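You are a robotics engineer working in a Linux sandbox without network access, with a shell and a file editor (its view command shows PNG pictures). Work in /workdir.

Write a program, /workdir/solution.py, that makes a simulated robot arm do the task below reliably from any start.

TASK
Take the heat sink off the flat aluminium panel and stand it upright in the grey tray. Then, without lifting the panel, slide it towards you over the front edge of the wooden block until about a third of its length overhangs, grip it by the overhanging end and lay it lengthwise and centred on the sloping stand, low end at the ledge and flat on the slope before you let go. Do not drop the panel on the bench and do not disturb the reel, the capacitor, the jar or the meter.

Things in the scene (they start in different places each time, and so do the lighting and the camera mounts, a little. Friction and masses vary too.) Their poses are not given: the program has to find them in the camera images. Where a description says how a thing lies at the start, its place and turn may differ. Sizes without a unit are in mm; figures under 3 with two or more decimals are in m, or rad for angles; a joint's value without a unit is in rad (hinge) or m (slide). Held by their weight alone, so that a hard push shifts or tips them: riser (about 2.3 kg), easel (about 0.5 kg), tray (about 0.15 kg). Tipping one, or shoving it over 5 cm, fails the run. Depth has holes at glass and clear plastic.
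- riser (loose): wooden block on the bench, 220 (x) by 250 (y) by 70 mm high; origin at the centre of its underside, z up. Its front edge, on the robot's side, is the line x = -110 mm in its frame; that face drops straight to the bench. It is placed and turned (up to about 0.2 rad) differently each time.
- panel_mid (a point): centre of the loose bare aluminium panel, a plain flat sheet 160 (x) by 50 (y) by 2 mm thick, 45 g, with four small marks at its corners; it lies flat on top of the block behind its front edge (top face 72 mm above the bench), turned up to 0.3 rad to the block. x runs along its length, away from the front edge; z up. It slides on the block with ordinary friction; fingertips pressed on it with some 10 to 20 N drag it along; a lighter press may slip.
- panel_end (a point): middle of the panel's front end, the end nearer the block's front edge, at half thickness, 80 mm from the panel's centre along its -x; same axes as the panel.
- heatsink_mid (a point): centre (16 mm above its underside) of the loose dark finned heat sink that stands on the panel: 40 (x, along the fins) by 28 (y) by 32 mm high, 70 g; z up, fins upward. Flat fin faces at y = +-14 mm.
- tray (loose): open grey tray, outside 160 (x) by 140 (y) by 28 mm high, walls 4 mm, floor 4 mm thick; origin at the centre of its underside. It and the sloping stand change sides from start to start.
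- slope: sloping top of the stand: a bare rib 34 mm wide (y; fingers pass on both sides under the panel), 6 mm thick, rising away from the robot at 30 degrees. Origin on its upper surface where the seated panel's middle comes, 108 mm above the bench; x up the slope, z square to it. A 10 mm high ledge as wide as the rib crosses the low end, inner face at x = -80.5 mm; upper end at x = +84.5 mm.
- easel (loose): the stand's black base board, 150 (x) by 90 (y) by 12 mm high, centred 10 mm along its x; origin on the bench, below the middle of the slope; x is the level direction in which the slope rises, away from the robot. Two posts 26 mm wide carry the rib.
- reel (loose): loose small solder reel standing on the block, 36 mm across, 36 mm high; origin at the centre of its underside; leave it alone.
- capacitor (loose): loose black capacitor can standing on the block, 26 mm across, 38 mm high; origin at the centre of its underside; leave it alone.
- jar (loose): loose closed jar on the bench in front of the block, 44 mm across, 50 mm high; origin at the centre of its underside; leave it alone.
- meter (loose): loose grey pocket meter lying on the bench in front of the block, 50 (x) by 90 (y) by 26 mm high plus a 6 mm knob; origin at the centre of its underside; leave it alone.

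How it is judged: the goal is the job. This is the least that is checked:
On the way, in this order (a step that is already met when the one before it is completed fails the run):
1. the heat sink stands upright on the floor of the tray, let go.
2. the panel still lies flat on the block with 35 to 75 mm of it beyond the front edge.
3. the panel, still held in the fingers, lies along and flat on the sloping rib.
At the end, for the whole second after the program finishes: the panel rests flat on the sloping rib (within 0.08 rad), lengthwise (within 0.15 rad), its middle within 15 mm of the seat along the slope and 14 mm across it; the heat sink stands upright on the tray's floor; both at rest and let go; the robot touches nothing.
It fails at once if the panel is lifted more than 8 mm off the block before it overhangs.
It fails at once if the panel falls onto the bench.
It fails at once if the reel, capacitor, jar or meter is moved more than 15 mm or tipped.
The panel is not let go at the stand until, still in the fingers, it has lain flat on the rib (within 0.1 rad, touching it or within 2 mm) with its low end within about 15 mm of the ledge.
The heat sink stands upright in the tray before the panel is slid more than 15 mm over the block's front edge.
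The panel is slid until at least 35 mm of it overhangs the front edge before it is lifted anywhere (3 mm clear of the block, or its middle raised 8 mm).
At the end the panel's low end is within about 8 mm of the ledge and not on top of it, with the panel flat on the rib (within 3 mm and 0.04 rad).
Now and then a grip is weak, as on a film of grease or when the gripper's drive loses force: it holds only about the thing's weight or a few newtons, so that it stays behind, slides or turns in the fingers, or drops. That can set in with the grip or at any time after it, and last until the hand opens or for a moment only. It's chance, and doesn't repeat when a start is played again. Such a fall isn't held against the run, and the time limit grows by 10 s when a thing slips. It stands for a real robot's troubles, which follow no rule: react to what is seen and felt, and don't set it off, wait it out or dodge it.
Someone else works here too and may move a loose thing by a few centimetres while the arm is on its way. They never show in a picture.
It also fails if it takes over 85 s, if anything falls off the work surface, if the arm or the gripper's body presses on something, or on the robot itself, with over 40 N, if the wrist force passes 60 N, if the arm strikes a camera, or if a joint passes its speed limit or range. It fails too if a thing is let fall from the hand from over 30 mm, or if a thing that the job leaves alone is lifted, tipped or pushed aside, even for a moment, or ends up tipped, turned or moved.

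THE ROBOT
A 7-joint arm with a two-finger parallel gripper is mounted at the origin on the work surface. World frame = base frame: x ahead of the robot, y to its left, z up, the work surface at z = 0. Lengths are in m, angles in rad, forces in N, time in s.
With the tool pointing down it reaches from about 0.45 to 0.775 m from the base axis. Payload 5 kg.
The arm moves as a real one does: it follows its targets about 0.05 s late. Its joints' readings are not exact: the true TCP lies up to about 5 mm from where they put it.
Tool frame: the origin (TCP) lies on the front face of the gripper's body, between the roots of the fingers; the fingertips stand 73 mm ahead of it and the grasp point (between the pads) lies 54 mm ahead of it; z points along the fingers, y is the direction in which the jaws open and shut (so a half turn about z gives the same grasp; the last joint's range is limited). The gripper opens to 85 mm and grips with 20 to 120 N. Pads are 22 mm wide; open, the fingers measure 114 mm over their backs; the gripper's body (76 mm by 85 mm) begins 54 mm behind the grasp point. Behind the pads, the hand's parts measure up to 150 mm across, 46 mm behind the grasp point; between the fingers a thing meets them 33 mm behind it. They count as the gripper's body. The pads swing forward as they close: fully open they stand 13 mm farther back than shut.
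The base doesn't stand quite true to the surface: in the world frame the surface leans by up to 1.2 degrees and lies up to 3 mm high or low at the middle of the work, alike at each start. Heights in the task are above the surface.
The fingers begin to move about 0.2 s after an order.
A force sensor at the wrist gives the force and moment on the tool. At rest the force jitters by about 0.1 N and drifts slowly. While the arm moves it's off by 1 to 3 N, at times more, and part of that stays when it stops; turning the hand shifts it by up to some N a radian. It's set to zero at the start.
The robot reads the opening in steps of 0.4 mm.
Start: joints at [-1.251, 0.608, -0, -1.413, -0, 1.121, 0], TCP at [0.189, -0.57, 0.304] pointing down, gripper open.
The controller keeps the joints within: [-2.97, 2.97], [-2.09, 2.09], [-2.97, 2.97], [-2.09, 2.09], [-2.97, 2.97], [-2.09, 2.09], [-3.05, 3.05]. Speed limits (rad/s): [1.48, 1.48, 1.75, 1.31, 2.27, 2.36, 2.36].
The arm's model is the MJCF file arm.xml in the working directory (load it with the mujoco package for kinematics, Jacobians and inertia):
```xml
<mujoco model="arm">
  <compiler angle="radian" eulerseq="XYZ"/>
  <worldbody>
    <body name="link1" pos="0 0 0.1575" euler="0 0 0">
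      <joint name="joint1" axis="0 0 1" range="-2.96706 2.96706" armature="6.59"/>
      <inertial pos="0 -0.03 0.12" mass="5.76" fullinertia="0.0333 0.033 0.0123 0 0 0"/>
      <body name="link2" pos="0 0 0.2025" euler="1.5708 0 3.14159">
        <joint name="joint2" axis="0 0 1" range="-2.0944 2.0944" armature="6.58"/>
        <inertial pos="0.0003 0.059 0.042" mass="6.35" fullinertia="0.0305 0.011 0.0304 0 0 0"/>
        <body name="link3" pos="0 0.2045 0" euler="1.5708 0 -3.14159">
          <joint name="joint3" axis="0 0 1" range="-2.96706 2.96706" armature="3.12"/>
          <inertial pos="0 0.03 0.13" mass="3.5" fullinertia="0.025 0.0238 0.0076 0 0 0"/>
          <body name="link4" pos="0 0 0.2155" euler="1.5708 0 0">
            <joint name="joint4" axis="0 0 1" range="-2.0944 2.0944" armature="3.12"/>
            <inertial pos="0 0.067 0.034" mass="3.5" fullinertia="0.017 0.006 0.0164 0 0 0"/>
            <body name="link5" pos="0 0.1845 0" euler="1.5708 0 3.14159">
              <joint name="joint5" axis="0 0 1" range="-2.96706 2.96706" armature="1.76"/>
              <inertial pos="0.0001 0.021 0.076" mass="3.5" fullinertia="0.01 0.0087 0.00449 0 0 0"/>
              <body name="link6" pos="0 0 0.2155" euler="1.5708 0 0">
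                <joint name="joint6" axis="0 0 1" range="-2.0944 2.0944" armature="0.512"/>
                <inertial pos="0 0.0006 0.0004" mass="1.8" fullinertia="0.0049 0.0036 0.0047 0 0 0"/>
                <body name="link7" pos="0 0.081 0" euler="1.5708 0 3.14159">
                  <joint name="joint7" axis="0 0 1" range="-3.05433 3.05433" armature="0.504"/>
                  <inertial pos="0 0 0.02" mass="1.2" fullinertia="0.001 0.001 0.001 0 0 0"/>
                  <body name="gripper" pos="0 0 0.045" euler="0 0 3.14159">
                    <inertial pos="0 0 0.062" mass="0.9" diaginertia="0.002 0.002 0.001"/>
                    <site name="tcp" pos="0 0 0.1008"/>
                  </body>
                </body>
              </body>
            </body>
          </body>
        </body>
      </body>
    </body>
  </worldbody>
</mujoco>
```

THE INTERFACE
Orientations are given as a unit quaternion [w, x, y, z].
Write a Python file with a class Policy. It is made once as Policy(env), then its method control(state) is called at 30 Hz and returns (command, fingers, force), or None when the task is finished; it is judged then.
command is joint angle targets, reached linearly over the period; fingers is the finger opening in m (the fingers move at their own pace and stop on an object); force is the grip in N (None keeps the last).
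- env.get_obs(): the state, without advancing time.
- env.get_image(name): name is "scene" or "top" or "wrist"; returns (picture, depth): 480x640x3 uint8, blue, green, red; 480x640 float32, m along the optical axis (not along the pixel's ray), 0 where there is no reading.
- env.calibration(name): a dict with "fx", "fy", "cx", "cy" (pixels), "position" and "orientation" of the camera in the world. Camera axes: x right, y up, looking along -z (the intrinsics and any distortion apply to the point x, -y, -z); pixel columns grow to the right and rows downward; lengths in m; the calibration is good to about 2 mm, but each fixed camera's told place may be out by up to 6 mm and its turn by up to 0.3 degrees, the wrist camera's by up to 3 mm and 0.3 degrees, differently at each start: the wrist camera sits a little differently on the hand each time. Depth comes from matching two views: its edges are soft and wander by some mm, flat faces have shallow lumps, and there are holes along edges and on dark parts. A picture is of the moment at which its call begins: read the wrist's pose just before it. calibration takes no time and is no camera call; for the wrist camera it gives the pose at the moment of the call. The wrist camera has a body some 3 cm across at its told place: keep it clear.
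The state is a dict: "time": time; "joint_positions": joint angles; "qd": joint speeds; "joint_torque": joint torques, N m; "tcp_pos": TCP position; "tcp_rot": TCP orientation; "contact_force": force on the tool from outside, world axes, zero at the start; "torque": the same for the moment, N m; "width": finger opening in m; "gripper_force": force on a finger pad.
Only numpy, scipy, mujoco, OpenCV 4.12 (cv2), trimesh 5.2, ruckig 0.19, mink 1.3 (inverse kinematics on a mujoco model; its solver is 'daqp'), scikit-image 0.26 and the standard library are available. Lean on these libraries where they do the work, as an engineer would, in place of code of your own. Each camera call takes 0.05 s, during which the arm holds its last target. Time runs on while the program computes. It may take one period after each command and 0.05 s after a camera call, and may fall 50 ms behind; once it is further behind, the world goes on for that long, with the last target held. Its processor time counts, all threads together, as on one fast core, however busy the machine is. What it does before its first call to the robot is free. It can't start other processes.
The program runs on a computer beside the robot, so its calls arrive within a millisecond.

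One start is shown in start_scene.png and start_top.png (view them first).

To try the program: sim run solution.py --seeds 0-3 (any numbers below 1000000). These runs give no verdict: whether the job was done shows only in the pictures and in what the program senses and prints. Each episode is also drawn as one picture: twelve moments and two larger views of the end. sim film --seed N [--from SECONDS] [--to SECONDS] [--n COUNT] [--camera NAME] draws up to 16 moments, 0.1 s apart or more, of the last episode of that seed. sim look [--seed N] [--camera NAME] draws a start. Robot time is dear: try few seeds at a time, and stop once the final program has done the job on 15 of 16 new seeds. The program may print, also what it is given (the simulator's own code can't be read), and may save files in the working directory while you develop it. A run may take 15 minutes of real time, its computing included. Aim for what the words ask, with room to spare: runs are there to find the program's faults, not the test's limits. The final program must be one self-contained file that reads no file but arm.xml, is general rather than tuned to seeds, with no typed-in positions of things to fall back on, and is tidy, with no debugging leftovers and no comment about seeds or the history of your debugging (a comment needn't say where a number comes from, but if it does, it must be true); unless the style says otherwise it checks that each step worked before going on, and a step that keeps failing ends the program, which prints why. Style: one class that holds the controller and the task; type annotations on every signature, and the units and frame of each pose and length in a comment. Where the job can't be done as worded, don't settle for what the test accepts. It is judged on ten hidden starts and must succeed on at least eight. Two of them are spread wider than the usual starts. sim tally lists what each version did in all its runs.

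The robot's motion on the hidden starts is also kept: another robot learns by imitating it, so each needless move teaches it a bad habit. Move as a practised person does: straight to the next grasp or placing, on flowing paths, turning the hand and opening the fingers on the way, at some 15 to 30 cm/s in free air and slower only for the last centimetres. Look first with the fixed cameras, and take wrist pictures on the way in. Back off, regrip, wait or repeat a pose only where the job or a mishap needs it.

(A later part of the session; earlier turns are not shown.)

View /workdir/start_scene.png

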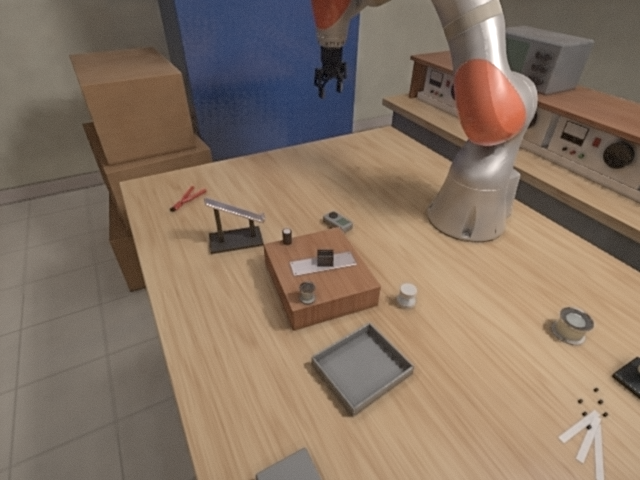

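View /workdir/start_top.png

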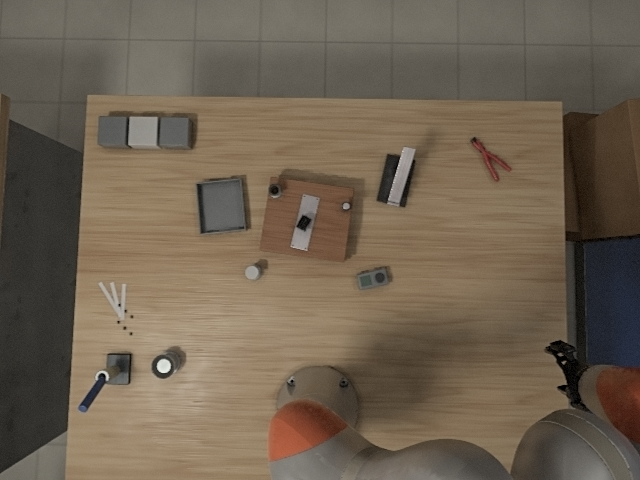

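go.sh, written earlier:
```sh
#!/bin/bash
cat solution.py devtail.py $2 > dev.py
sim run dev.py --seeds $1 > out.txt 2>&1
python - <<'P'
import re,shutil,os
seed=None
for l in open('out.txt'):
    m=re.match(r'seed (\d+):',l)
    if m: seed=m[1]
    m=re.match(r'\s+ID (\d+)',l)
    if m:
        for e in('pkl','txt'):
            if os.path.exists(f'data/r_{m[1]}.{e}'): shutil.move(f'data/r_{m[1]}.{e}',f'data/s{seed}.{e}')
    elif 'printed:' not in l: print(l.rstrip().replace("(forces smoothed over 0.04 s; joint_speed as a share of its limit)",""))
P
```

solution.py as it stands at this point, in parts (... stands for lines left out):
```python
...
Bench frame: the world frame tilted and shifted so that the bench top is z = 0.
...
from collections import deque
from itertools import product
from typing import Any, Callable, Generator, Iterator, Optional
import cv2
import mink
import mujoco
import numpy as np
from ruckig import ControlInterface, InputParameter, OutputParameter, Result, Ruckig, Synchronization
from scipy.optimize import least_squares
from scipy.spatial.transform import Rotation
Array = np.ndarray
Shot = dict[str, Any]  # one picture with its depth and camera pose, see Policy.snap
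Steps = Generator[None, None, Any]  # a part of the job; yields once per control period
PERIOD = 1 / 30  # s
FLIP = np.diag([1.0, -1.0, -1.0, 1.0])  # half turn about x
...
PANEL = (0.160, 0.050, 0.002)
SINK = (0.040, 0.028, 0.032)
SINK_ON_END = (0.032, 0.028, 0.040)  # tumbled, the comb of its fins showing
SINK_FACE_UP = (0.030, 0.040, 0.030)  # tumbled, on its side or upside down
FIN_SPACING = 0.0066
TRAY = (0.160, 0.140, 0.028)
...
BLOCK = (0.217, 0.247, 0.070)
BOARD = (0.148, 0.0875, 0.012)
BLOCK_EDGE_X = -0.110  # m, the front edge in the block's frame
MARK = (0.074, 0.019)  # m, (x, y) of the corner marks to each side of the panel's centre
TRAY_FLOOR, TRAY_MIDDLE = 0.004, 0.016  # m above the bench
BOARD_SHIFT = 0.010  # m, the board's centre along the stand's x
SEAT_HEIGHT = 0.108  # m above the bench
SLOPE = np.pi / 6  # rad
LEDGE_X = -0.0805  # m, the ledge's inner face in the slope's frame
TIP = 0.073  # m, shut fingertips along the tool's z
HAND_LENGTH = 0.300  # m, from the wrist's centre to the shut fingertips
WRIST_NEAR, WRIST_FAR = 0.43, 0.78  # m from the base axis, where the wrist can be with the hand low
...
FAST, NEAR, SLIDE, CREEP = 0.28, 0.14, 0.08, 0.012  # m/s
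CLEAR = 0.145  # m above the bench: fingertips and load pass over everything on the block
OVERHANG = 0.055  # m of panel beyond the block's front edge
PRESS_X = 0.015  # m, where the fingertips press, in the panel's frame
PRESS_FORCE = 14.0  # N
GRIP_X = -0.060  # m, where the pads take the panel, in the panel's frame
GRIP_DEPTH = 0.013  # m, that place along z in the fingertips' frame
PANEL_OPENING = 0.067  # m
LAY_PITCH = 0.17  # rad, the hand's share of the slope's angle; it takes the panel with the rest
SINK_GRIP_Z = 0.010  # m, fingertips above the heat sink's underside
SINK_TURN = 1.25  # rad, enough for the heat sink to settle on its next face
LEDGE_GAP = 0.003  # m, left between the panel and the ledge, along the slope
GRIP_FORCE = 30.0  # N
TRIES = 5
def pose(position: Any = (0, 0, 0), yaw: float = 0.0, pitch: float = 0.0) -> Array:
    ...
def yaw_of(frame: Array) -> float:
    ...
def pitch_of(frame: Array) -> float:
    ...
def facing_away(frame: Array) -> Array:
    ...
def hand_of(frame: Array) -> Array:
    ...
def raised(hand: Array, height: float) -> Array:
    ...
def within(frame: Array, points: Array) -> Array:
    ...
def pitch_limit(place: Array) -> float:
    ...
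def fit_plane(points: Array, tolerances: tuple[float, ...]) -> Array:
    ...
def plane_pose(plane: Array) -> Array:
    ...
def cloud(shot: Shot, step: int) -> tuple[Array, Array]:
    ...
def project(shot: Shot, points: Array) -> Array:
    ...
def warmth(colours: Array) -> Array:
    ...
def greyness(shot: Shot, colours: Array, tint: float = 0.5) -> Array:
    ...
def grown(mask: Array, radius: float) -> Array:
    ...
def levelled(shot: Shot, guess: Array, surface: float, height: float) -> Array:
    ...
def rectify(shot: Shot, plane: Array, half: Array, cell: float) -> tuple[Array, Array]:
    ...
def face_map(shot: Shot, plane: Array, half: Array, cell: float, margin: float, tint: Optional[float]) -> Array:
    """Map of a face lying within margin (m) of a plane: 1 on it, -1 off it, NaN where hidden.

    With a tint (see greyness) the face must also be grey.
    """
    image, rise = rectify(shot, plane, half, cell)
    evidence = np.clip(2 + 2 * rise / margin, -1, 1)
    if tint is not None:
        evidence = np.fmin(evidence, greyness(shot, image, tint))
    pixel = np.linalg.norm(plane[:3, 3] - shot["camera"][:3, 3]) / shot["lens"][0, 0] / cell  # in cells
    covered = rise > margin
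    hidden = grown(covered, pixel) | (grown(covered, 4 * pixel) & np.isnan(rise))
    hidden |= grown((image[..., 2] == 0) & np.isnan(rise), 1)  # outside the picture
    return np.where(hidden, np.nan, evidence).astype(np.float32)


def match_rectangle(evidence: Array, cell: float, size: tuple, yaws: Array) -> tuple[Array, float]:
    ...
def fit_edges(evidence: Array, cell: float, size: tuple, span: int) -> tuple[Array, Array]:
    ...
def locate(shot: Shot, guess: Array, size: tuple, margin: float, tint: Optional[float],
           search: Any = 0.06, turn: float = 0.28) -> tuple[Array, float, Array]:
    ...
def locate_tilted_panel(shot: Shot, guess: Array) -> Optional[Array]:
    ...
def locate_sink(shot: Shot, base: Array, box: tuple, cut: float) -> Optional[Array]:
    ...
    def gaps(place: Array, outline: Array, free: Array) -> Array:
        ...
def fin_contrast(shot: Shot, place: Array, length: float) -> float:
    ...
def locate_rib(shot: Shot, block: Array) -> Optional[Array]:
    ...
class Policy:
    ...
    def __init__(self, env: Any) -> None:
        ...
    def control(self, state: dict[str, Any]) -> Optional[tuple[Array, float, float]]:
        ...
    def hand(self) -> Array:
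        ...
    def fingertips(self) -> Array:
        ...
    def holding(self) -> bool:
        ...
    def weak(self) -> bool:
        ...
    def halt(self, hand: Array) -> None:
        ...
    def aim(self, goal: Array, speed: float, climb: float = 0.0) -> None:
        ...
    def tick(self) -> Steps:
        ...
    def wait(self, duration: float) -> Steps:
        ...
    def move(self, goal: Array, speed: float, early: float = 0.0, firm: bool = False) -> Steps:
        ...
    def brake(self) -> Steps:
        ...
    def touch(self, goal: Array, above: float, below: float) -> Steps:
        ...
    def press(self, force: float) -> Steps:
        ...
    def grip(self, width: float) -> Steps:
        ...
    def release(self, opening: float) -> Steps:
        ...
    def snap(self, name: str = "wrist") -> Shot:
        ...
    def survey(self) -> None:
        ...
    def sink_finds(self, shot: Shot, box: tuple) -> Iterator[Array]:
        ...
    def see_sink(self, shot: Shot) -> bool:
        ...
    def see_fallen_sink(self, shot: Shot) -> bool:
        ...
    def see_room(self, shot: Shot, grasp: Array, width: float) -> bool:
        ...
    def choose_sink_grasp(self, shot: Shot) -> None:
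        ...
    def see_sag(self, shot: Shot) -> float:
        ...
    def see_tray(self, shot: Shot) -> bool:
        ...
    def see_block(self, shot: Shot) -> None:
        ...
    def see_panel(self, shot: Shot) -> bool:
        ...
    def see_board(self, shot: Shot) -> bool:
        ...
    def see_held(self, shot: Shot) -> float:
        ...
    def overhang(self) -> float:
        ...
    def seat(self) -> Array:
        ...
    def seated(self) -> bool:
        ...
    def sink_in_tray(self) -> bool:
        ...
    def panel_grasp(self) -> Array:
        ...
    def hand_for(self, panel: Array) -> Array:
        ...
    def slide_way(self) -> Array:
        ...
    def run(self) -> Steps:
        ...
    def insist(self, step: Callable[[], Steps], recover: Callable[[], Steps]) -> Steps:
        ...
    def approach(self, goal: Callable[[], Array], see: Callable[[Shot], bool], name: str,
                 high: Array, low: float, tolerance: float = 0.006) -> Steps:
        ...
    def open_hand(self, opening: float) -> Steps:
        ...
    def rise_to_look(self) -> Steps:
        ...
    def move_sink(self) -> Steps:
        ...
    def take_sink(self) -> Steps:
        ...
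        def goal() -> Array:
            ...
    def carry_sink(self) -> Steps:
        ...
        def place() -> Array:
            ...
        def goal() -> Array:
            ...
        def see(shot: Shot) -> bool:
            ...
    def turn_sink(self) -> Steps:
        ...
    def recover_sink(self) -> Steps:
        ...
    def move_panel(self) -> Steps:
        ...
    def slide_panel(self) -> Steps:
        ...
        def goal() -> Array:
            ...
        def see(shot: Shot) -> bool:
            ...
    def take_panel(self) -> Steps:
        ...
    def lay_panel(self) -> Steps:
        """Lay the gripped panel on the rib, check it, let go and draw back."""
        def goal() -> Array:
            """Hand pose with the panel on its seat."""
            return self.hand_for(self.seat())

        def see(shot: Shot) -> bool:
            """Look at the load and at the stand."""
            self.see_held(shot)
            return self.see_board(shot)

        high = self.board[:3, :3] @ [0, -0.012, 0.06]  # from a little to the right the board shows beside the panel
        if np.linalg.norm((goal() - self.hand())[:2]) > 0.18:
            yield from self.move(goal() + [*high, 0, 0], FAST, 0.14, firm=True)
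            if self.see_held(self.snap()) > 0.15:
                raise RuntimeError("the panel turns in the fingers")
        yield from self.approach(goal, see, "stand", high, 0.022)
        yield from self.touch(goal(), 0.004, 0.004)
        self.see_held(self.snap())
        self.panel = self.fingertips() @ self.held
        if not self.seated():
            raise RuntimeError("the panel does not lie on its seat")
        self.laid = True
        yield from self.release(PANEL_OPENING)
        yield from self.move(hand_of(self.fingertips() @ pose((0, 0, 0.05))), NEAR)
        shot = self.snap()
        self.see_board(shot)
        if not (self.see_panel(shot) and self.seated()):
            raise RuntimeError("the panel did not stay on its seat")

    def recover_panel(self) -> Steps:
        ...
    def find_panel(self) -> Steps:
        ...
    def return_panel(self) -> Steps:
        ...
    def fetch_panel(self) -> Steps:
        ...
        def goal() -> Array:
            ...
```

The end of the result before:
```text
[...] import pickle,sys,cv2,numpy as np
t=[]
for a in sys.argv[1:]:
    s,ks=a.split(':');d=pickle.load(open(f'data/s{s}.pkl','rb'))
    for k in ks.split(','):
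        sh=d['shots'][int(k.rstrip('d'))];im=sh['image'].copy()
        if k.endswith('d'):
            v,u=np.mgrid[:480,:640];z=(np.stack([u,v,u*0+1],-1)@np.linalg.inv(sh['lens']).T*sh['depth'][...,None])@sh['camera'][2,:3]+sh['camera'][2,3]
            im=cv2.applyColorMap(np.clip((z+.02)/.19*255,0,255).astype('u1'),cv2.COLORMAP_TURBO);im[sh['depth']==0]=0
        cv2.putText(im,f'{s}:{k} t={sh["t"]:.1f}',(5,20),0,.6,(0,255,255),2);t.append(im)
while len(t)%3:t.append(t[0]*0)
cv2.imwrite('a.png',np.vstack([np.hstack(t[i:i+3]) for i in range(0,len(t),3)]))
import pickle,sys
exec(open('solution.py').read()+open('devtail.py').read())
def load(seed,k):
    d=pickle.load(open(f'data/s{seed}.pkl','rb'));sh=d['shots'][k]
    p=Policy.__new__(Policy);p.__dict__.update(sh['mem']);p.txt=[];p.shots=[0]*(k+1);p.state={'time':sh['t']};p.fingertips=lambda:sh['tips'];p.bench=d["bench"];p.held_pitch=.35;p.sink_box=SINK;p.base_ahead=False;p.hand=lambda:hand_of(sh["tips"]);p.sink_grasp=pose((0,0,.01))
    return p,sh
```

```bash
cd /workdir && sim run solution.py --seeds 110-115 2>&1 | cut -c1-400
```

```text
seed 110: ran (21.76 s, 0.11 s of it while the program computed)
  peaks (forces smoothed over 0.04 s; joint_speed as a share of its limit): {'wrist_N': 15.12, 'joint_speed': 0.42}
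seed 111: ran (22.42 s, 0.11 s of it while the program computed)
  peaks (forces smoothed over 0.04 s; joint_speed as a share of its limit): {'wrist_N': 15.21, 'joint_speed': 0.49}
seed 112: ran (22.36 s, 0.11 s of it while the program computed)
  peaks (forces smoothed over 0.04 s; joint_speed as a share of its limit): {'wrist_N': 21.31, 'joint_speed': 0.43}
seed 113: ran (21.22 s, 0.11 s of it while the program computed)
  peaks (forces smoothed over 0.04 s; joint_speed as a share of its limit): {'wrist_N': 21.47, 'joint_speed': 0.4}
seed 114: ran (20.99 s, 0.11 s of it while the program computed)
  peaks (forces smoothed over 0.04 s; joint_speed as a share of its limit): {'wrist_N': 21.3, 'joint_speed': 0.56}
seed 115: ran (28.71 s, 0.09 s of it while the program computed)
  peaks (forces smoothed over 0.04 s; joint_speed as a share of its limit): {'wrist_N': 21.59, 'joint_speed': 0.49}
  printed:
    At 16.5 s: the panel turns in the fingers
    At 20.4 s: the fingers stopped at 0 mm
seed 110 drawn, picture: /workdir/pics/film_72_110.png
seed 111 drawn, picture: /workdir/pics/film_72_111.png
seed 112 drawn, picture: /workdir/pics/film_72_112.png
seed 113 drawn, picture: /workdir/pics/film_72_113.png
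seed 114 drawn, picture: /workdir/pics/film_72_114.png
seed 115 drawn, picture: /workdir/pics/film_72_115.png
6 run
```

View /workdir/pics/film_72_115.png

```bash
cd /workdir && sim film --seed 115 --from 15.6 --to 24 --n 16 --camera wrist; python - <<'P'
import cv2,glob,numpy as np
t=[]
for s in range(100,116):
    f=sorted(glob.glob(f'pics/film_*_{s}.png'))[0]
    im=cv2.imread(f)[675:]
    w=cv2.resize(im[150:400,180:480],(240,200)); top=cv2.resize(im[110:310,720:1100],(380,200))
    c=np.hstack([w,top]); cv2.putText(c,str(s),(4,20),0,.7,(0,255,255),2); t.append(c)
t+= [t[0]*0]*2
cv2.imwrite('a.png',np.vstack([np.hstack(t[i:i+3]) for i in range(0,18,3)]))
P
sim tally | tail -4
```

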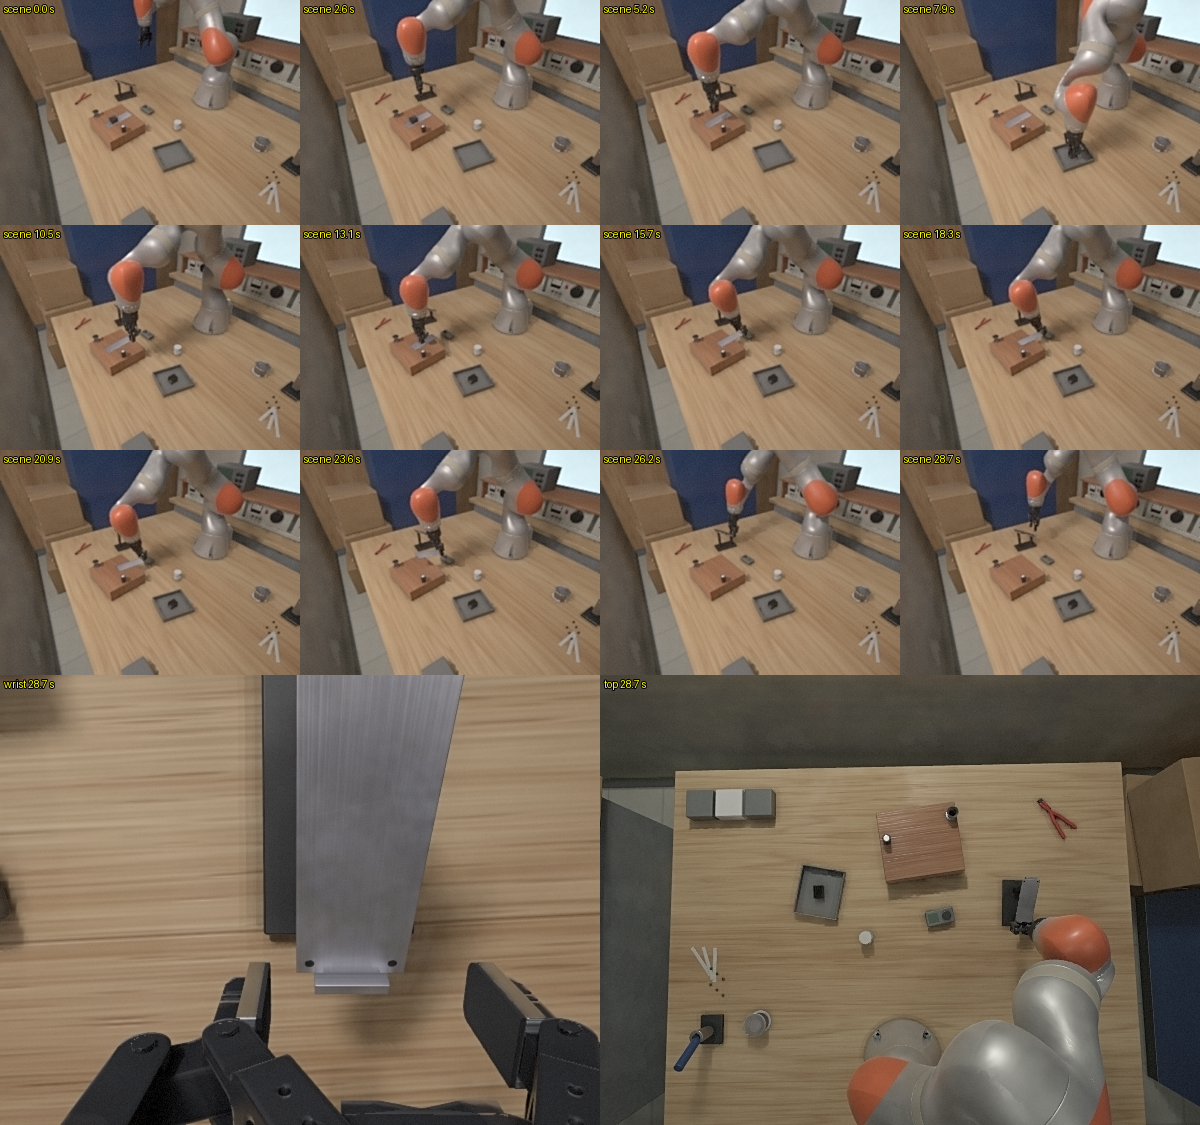

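```text
picture: /workdir/pics/part_2_115.png
version 10, dev.py: 6 runs, on seeds 6-11; peak wrist force 26 N, highest fall 41 mm, largest shift of a thing to be left alone 0 mm
version 11, dev.py: 4 runs, on seeds 7-8,10-11; peak wrist force 26 N, highest fall 99 mm, largest shift of a thing to be left alone 0 mm
version 12, solution.py as it stands: 16 runs, on seeds 100-115; peak wrist force 22 N, highest fall 0 mm, largest shift of a thing to be left alone 0 mm
version 13, dev.py: 1 runs, on seeds 105; peak wrist force 18 N, highest fall 0 mm, largest shift of a thing to be left alone 0 mm
```

View /workdir/pics/part_2_115.png

View /workdir/a.png

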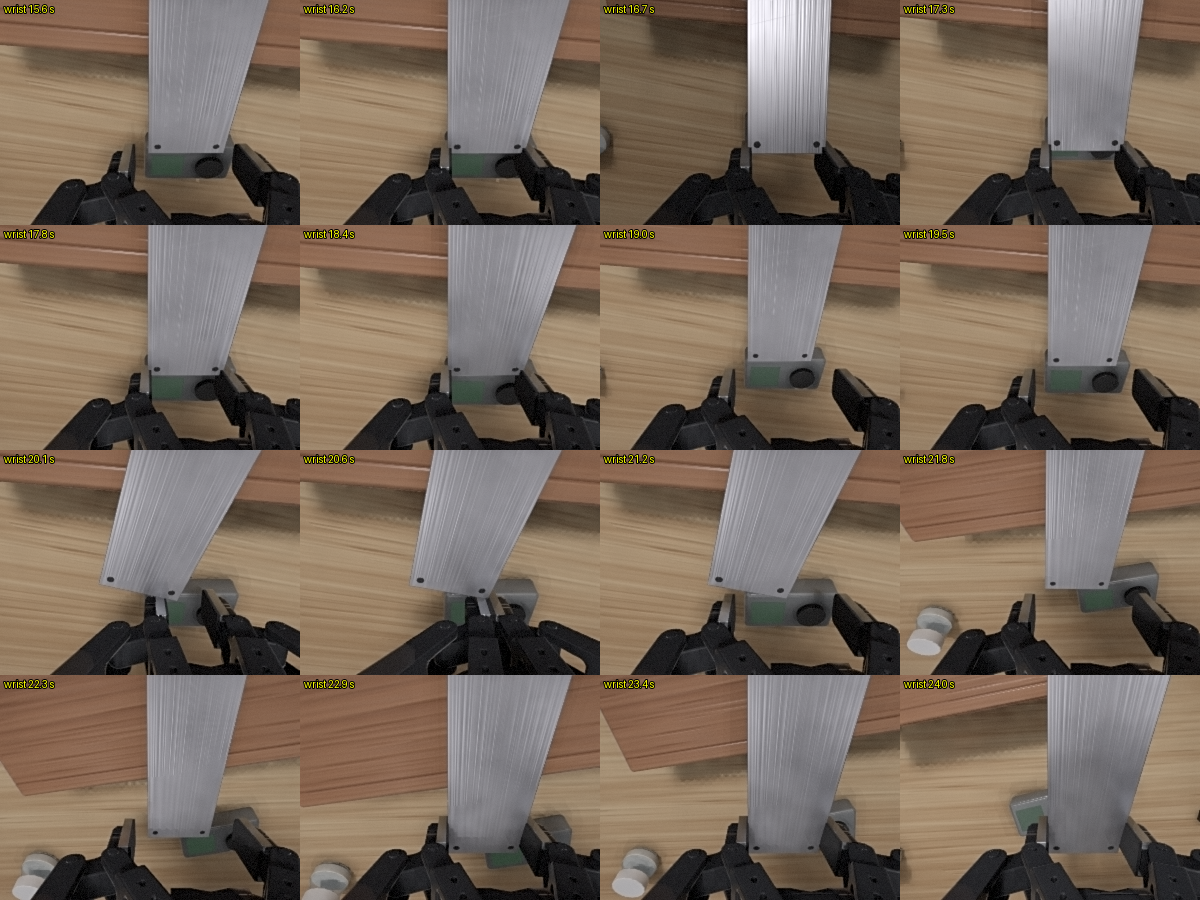

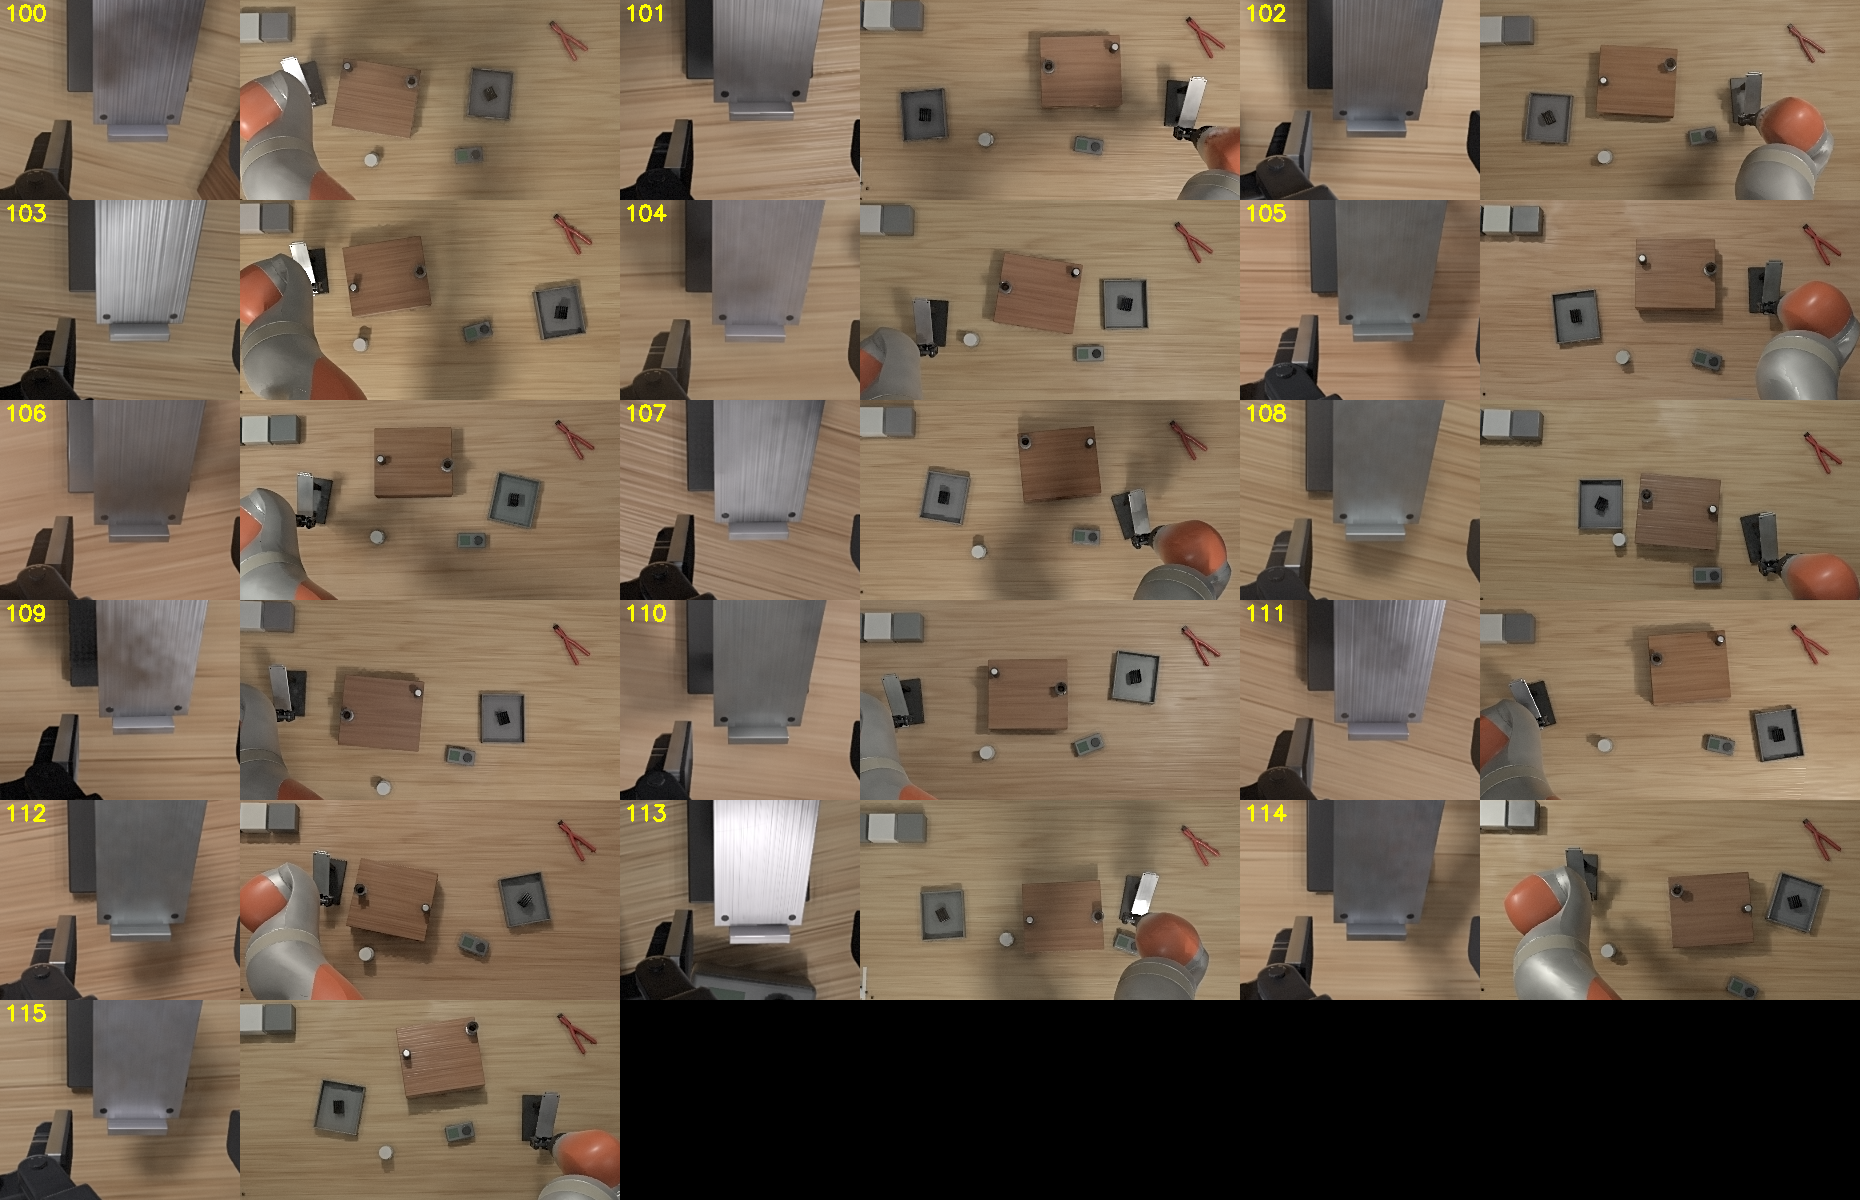

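```bash
cd /workdir && cp solution.py v12.py && ./go.sh 115 && grep -n "" data/s115.txt | sed -n '14,60p' | cut -c1-190; ls data | head -50
```

```text
seed 115: ran (30.3 s, 0.08 s of it while the program computed)
  peaks : {'wrist_N': 18.71, 'joint_speed': 0.53}
    At 16.5 s: the panel turns in the fingers
    At 20.4 s: the fingers stopped at 0 mm
seed 115 drawn, picture: /workdir/pics/film_73_115.png
1 run
14: 9.32 #6 see_sink True (526.7 263.6 -5.0 y0.005 p-0.004) d[-0.7  0.7 -1.9] 7ms  
15: 9.32 << carry_sink None w 48.1 gf 0.0 F [-0.2  0.2  1. ] z 102.0 
16: 9.32 << move_sink None w 48.1 gf 0.0 F [-0.2  0.2  1. ] z 102.0 
17: 9.32 >> move_panel
18: 9.32 >> slide_panel
19:10.93 #7 see_block None (670.1 -66.6 70.0 y0.110 p0.000) d[0. 0. 0.] sc 0.69 seen [12. 81.] 18ms  
20:10.93 #7 see_panel True (663.4 -66.9 63.3 y0.211 p-0.001) d[ 1.8  3.2 -8.7] sc 0.71 seen [ 55. 204.] 15ms OH -23.7 
21:11.52 #8 see_panel True (663.5 -67.1 63.5 y0.211 p-0.000) d[ 0.1 -0.2  0.1] sc 0.58 seen [ 47. 187.] 15ms OH -23.8 
22:12.33 << touch True w 14.0 gf 7.8 F [-2.8  0.1 16.1] z 67.3 goal 63.5
23:13.77 #9 see_panel True (586.0 -76.3 63.7 y0.221 p-0.001) d[ 0.8 -0.5  0.2] sc 0.49 seen [ 47. 141.] 16ms OH 54.2 
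24:14.05 << slide_panel None w 14.0 gf 0.0 F [ 0.6 -0.3 -0.6] z 72.2 
25:14.05 >> take_panel
26:14.78 #10 see_panel True (561.2 -81.3 64.0 y0.222 p-0.000) d[-24.7  -5.1   0.3] sc 0.80 seen [ 19. 258.] 15ms OH 79.3 
27:15.13 #11 see_panel True (558.2 -82.1 64.0 y0.222 p-0.001) d[-3.  -0.7  0.1] sc 0.66 seen [ 24. 205.] 11ms OH 82.4 
28:15.13 #11 see_block None (670.1 -66.6 70.0 y0.110 p0.000) d[0. 0. 0.] sc 0.11 seen [65.  0.] 11ms  
29:16.08 << grip None w 45.1 gf 30.6 F [ 0.9 -0.2  0.2] z 54.8 
30:16.52 #12 see_held 0.2892 (84.9 -0.2 17.2 y-0.002 p0.064) d[ 27.6  -0.1 -13.8] sc 0.49 seen [ 17. 159.] 8ms  vs seat (60.0 304.4 -69.0 y0.249 p-0.720)
31:16.52 >> brake
32:16.90 << brake None w 44.7 gf 30.9 F [ 0.5 -0.3  0.1] z 119.9 
33:16.90 >> recover_panel
34:16.90 #13 see_held 0.5806 (84.6 0.1 -5.1 y-0.001 p-0.227) d[ -0.3   0.4 -22.3] sc 0.51 seen [ 41. 174.] 11ms  vs seat (64.4 303.3 -52.6 y0.249 p-0.938)
35:16.90 >> return_panel
36:18.28 << touch False w 44.7 gf 31.7 F [ 0.7 -0.2 -0.3] z 54.4 goal 54.8
37:19.15 #14 see_panel True (552.8 -83.2 64.0 y0.226 p0.005) d[-5.4 -1.1 -0.1] sc 0.57 seen [ 24. 185.] 14ms OH 87.8 
38:19.15 << return_panel None w 67.1 gf 0.0 F [ 1.3 -0.3  0.2] z 87.1 
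39:19.15 << recover_panel None w 67.1 gf 0.0 F [ 1.3 -0.3  0.2] z 87.1 
40:19.15 >> move_panel
41:19.15 >> take_panel
42:19.15 #15 see_panel True (553.6 -83.0 64.1 y0.225 p-0.001) d[0.7 0.2 0.2] sc 0.57 seen [ 19. 186.] 15ms OH 87.0 
43:19.15 #15 see_block None (670.1 -66.6 70.0 y0.110 p0.000) d[0. 0. 0.] sc 0.07 seen [55.  0.] 11ms  
44:20.45 >> brake
45:20.48 << brake None w 0.0 gf 0.1 F [ 0.6 -0.2  0.3] z 54.9 
46:20.48 >> recover_panel
47:20.48 >> find_panel
48:20.48 >> open_hand
49:21.08 << open_hand None w 58.0 gf 0.0 F [ 0.6 -0.3  0.3] z 54.9 
50:21.08 #16 see_board False (479.4 -375.0 12.0 y-0.075 p0.000) d[0. 0. 0.] sc 0.01 seen [0. 0.] 16ms  
51:21.08 #16 see_panel False (553.6 -83.0 64.1 y0.225 p-0.001) d[0. 0. 0.] sc 0.45 seen [  5. 136.] 11ms OH 87.0 
52:21.08 #16 see_panel False (470.5 -374.4 111.0 y-0.075 p0.524) d[0. 0. 0.] 4ms OH 190.2 vs seat (0.0 0.0 0.0 y-0.000 p0.000)
53:21.08 >> rise_to_look
54:22.67 << rise_to_look None w 67.1 gf 0.0 F [ 0.4 -0.6 -0.2] z 200.1 
55:22.67 #17 see_board False (479.4 -375.0 12.0 y-0.075 p0.000) d[0. 0. 0.] sc 0.15 seen [ 0. 76.] 11ms  
56:22.67 #17 see_panel True (589.9 -75.6 64.2 y-0.093 p-0.004) d[36.4  7.5  0. ] sc 0.77 seen [ 40. 234.] 16ms OH 49.0 
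57:22.67 << find_panel None w 67.1 gf 0.0 F [ 0.4 -0.6 -0.2] z 200.1 
58:22.67 << recover_panel None w 67.1 gf 0.0 F [ 0.4 -0.6 -0.2] z 200.1 
59:22.67 >> move_panel
60:22.67 >> take_panel
g_1799220016761.pkl
g_1799220016918.pkl
g_1799220016927.pkl
g_1799220017028.pkl
g_1799220022020.pkl
g_1799220022025.pkl
g_1799220022031.pkl
g_1799220022043.pkl
s0.pkl
s0.txt
s1.pkl
s1.txt
s10.pkl
s10.txt
s105.pkl
s105.txt
s11.pkl
s11.txt
s115.pkl
s115.txt
s2.pkl
s2.txt
s3.pkl
s3.txt
s4.pkl
s4.txt
s5.pkl
s5.txt
s6.pkl
s6.txt
s7.pkl
s7.txt
s8.pkl
s8.txt
s9.pkl
s9.txt
s901.pkl
s903.pkl
s904.pkl
t_1799220262478.pkl
t_1799220262780.pkl
```

```bash
cd /workdir && cat > t1.py <<'P'
exec(open('off.py').read())
t=[]
for k in (9,10,11,14,16):
    p,sh=load(115,k)
    g=levelled(sh,pickle.load(open('data/s115.pkl','rb'))['shots'][10]['mem']['panel'],BLOCK[2],PANEL[2])
    half=np.array([.13,.06]);c=.0008
    im,r=rectify(sh,g,half,c); ev=face_map(sh,g,half,c,.008,.55)
    rr=cv2.applyColorMap(np.clip((np.nan_to_num(r)+.06)/.09*255,0,255).astype('u1'),cv2.COLORMAP_TURBO);rr[np.isnan(r)]=0
    e=np.dstack([(np.nan_to_num(ev)*127+128).astype('u1')]*3); e[np.isnan(ev)]=(255,0,0)
    t.append(np.hstack([im,rr,e]))
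cv2.imwrite('a.png',cv2.resize(np.vstack(t),None,fx=1.5,fy=1.5))
P
python t1.py
```

View /workdir/a.png

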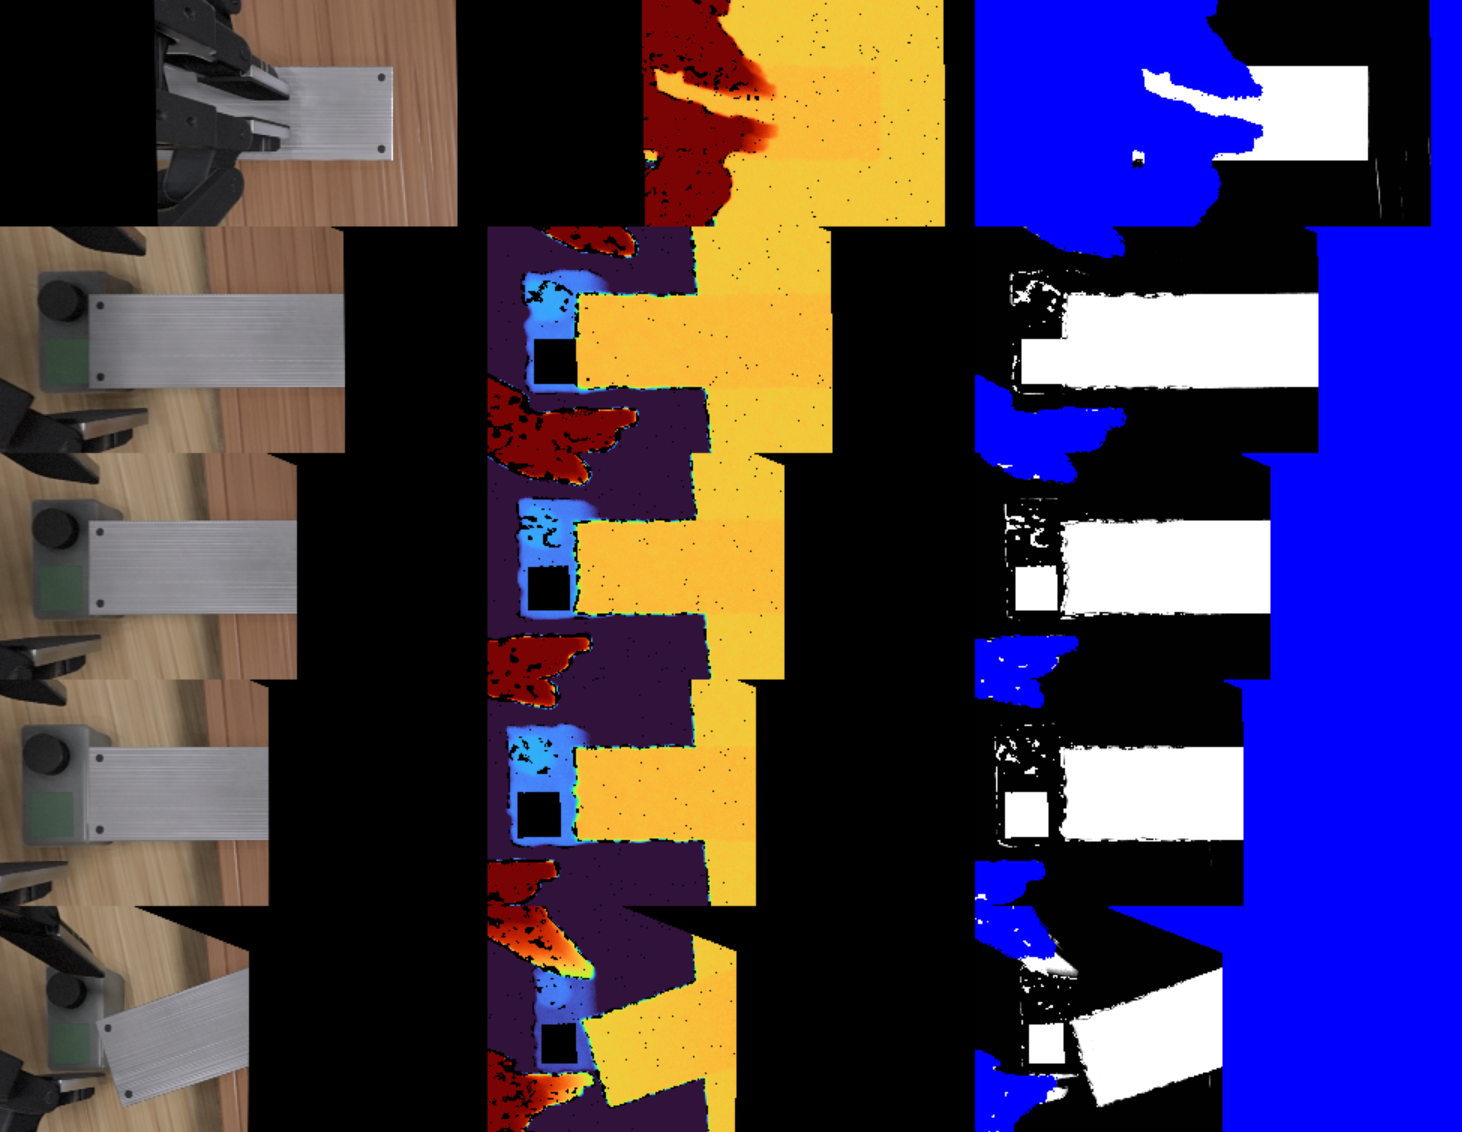

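```bash
cd /workdir && python - <<'P'
s=open('solution.py').read()
old='''    hidden |= grown((image[..., 2] == 0) & np.isnan(rise), 1)  # outside the picture
'''
new=old+'''    hidden |= grown(~grown(np.isfinite(rise), 6 * pixel), 6 * pixel + 1)  # glass leaves a wide hole in the depth
'''
assert old in s
s=s.replace(old,new)
s=s.replace("[0, -0.012, 0.06]  # from a little","[0, -0.018, 0.06]  # from a little")
open('solution.py','w').write(s)
P
cat > reg.py <<'P'
import pickle,sys,glob,re,numpy as np
def mk(f):
    g={}; exec(open(f).read(),g); return g
A,B=mk('v12.py'),mk('solution.py')
def P(g,d,sh):
    p=g['Policy'].__new__(g['Policy']);p.__dict__.update(sh['mem']);p.fingertips=lambda:sh['tips'];p.bench=d["bench"];p.held_pitch=.35;p.hand=lambda:g['hand_of'](sh["tips"]);return p
attr={'see_block':'block','see_panel':'panel','see_tray':'tray','see_board':'board','see_held':'held'}
n=0
for f in sorted(glob.glob('data/s*.pkl')):
    d=pickle.load(open(f,'rb'))
    for l in d.get('txt',[]):
        m=re.search(r'#(\d+) (see_\w+)',l)
        if not m or m[2] not in attr: continue
        sh=d['shots'][int(m[1])]; r=[]
        if 'wood' not in sh or 'held' not in sh.get('mem',{}): continue
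        for g in(A,B):
            p=P(g,d,sh)
            try: ok=getattr(p,m[2])(sh)
            except RuntimeError: ok='err'
            r.append((ok if not isinstance(ok,float) else True,g['hand_of'](getattr(p,attr[m[2]]))))
        df=(r[1][1]-r[0][1])*1000; n+=1
        if r[0][0]!=r[1][0] or np.abs(df[:3]).max()>.4 or abs(df[3])>5: print(f,m[0],sh['name'],r[0][0],r[1][0],np.round(df,1),np.round(r[1][1][:2]*1000,1))
    # survey
    r=[]
    for g in (A,B):
        p=g['Policy'].__new__(g['Policy']); sh={'top':d['shots'][0],'scene':d['shots'][1]}
        p.snap=lambda name: dict(sh[name]); 
        try: p.survey(); r.append(np.array([g['hand_of'](getattr(p,k)) for k in('block','panel','tray','board','sink')]))
        except Exception as e: print(f,'survey',repr(e))
    if len(r)==2 and np.abs(r[1]-r[0]).max()>.0007: print(f,'survey',np.round((r[1]-r[0])[:,[0,1,3]]*1000,1).tolist())
print(n)
P
python reg.py; awk 'length>120' solution.py
```

```text
data/s11.pkl #10 see_block wrist None None [ 3.6 14.4 -1.2  1.2 -1.8] [595.2 100. ]
data/s115.pkl #10 see_panel wrist True False [24.7  5.1 -0.3 -0.9 -0.7] [586.  -76.3]
data/s115.pkl #11 see_panel wrist True False [ 3.   0.7 -0.1 -0.4  1.2] [561.2 -81.3]
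data/s115.pkl #14 see_panel wrist True True [30.4  6.8  0.2 -6.9 -0.1] [583.3 -76.4]
data/s115.pkl #15 see_panel wrist True True [29.7  6.7 -0.  -4.4 -0. ] [583.3 -76.3]
data/s4.pkl #15 see_block wrist None None [-0.8 -4.9 -0.  -1.1 -0. ] [573.5  51.8]
data/s5.pkl #13 see_block wrist None None [-0.4 -4.9 -0.  -0.1 -0. ] [684.5  13.6]
data/s6.pkl #15 see_held wrist True True [-0.  -0.1 -0.  -5.6 -0. ] [55.9 -0.4]
data/s7.pkl #10 see_block wrist None None [ -3.5 -35.6  -0.1  -0.4  -0. ] [567.7  97.3]
288
```

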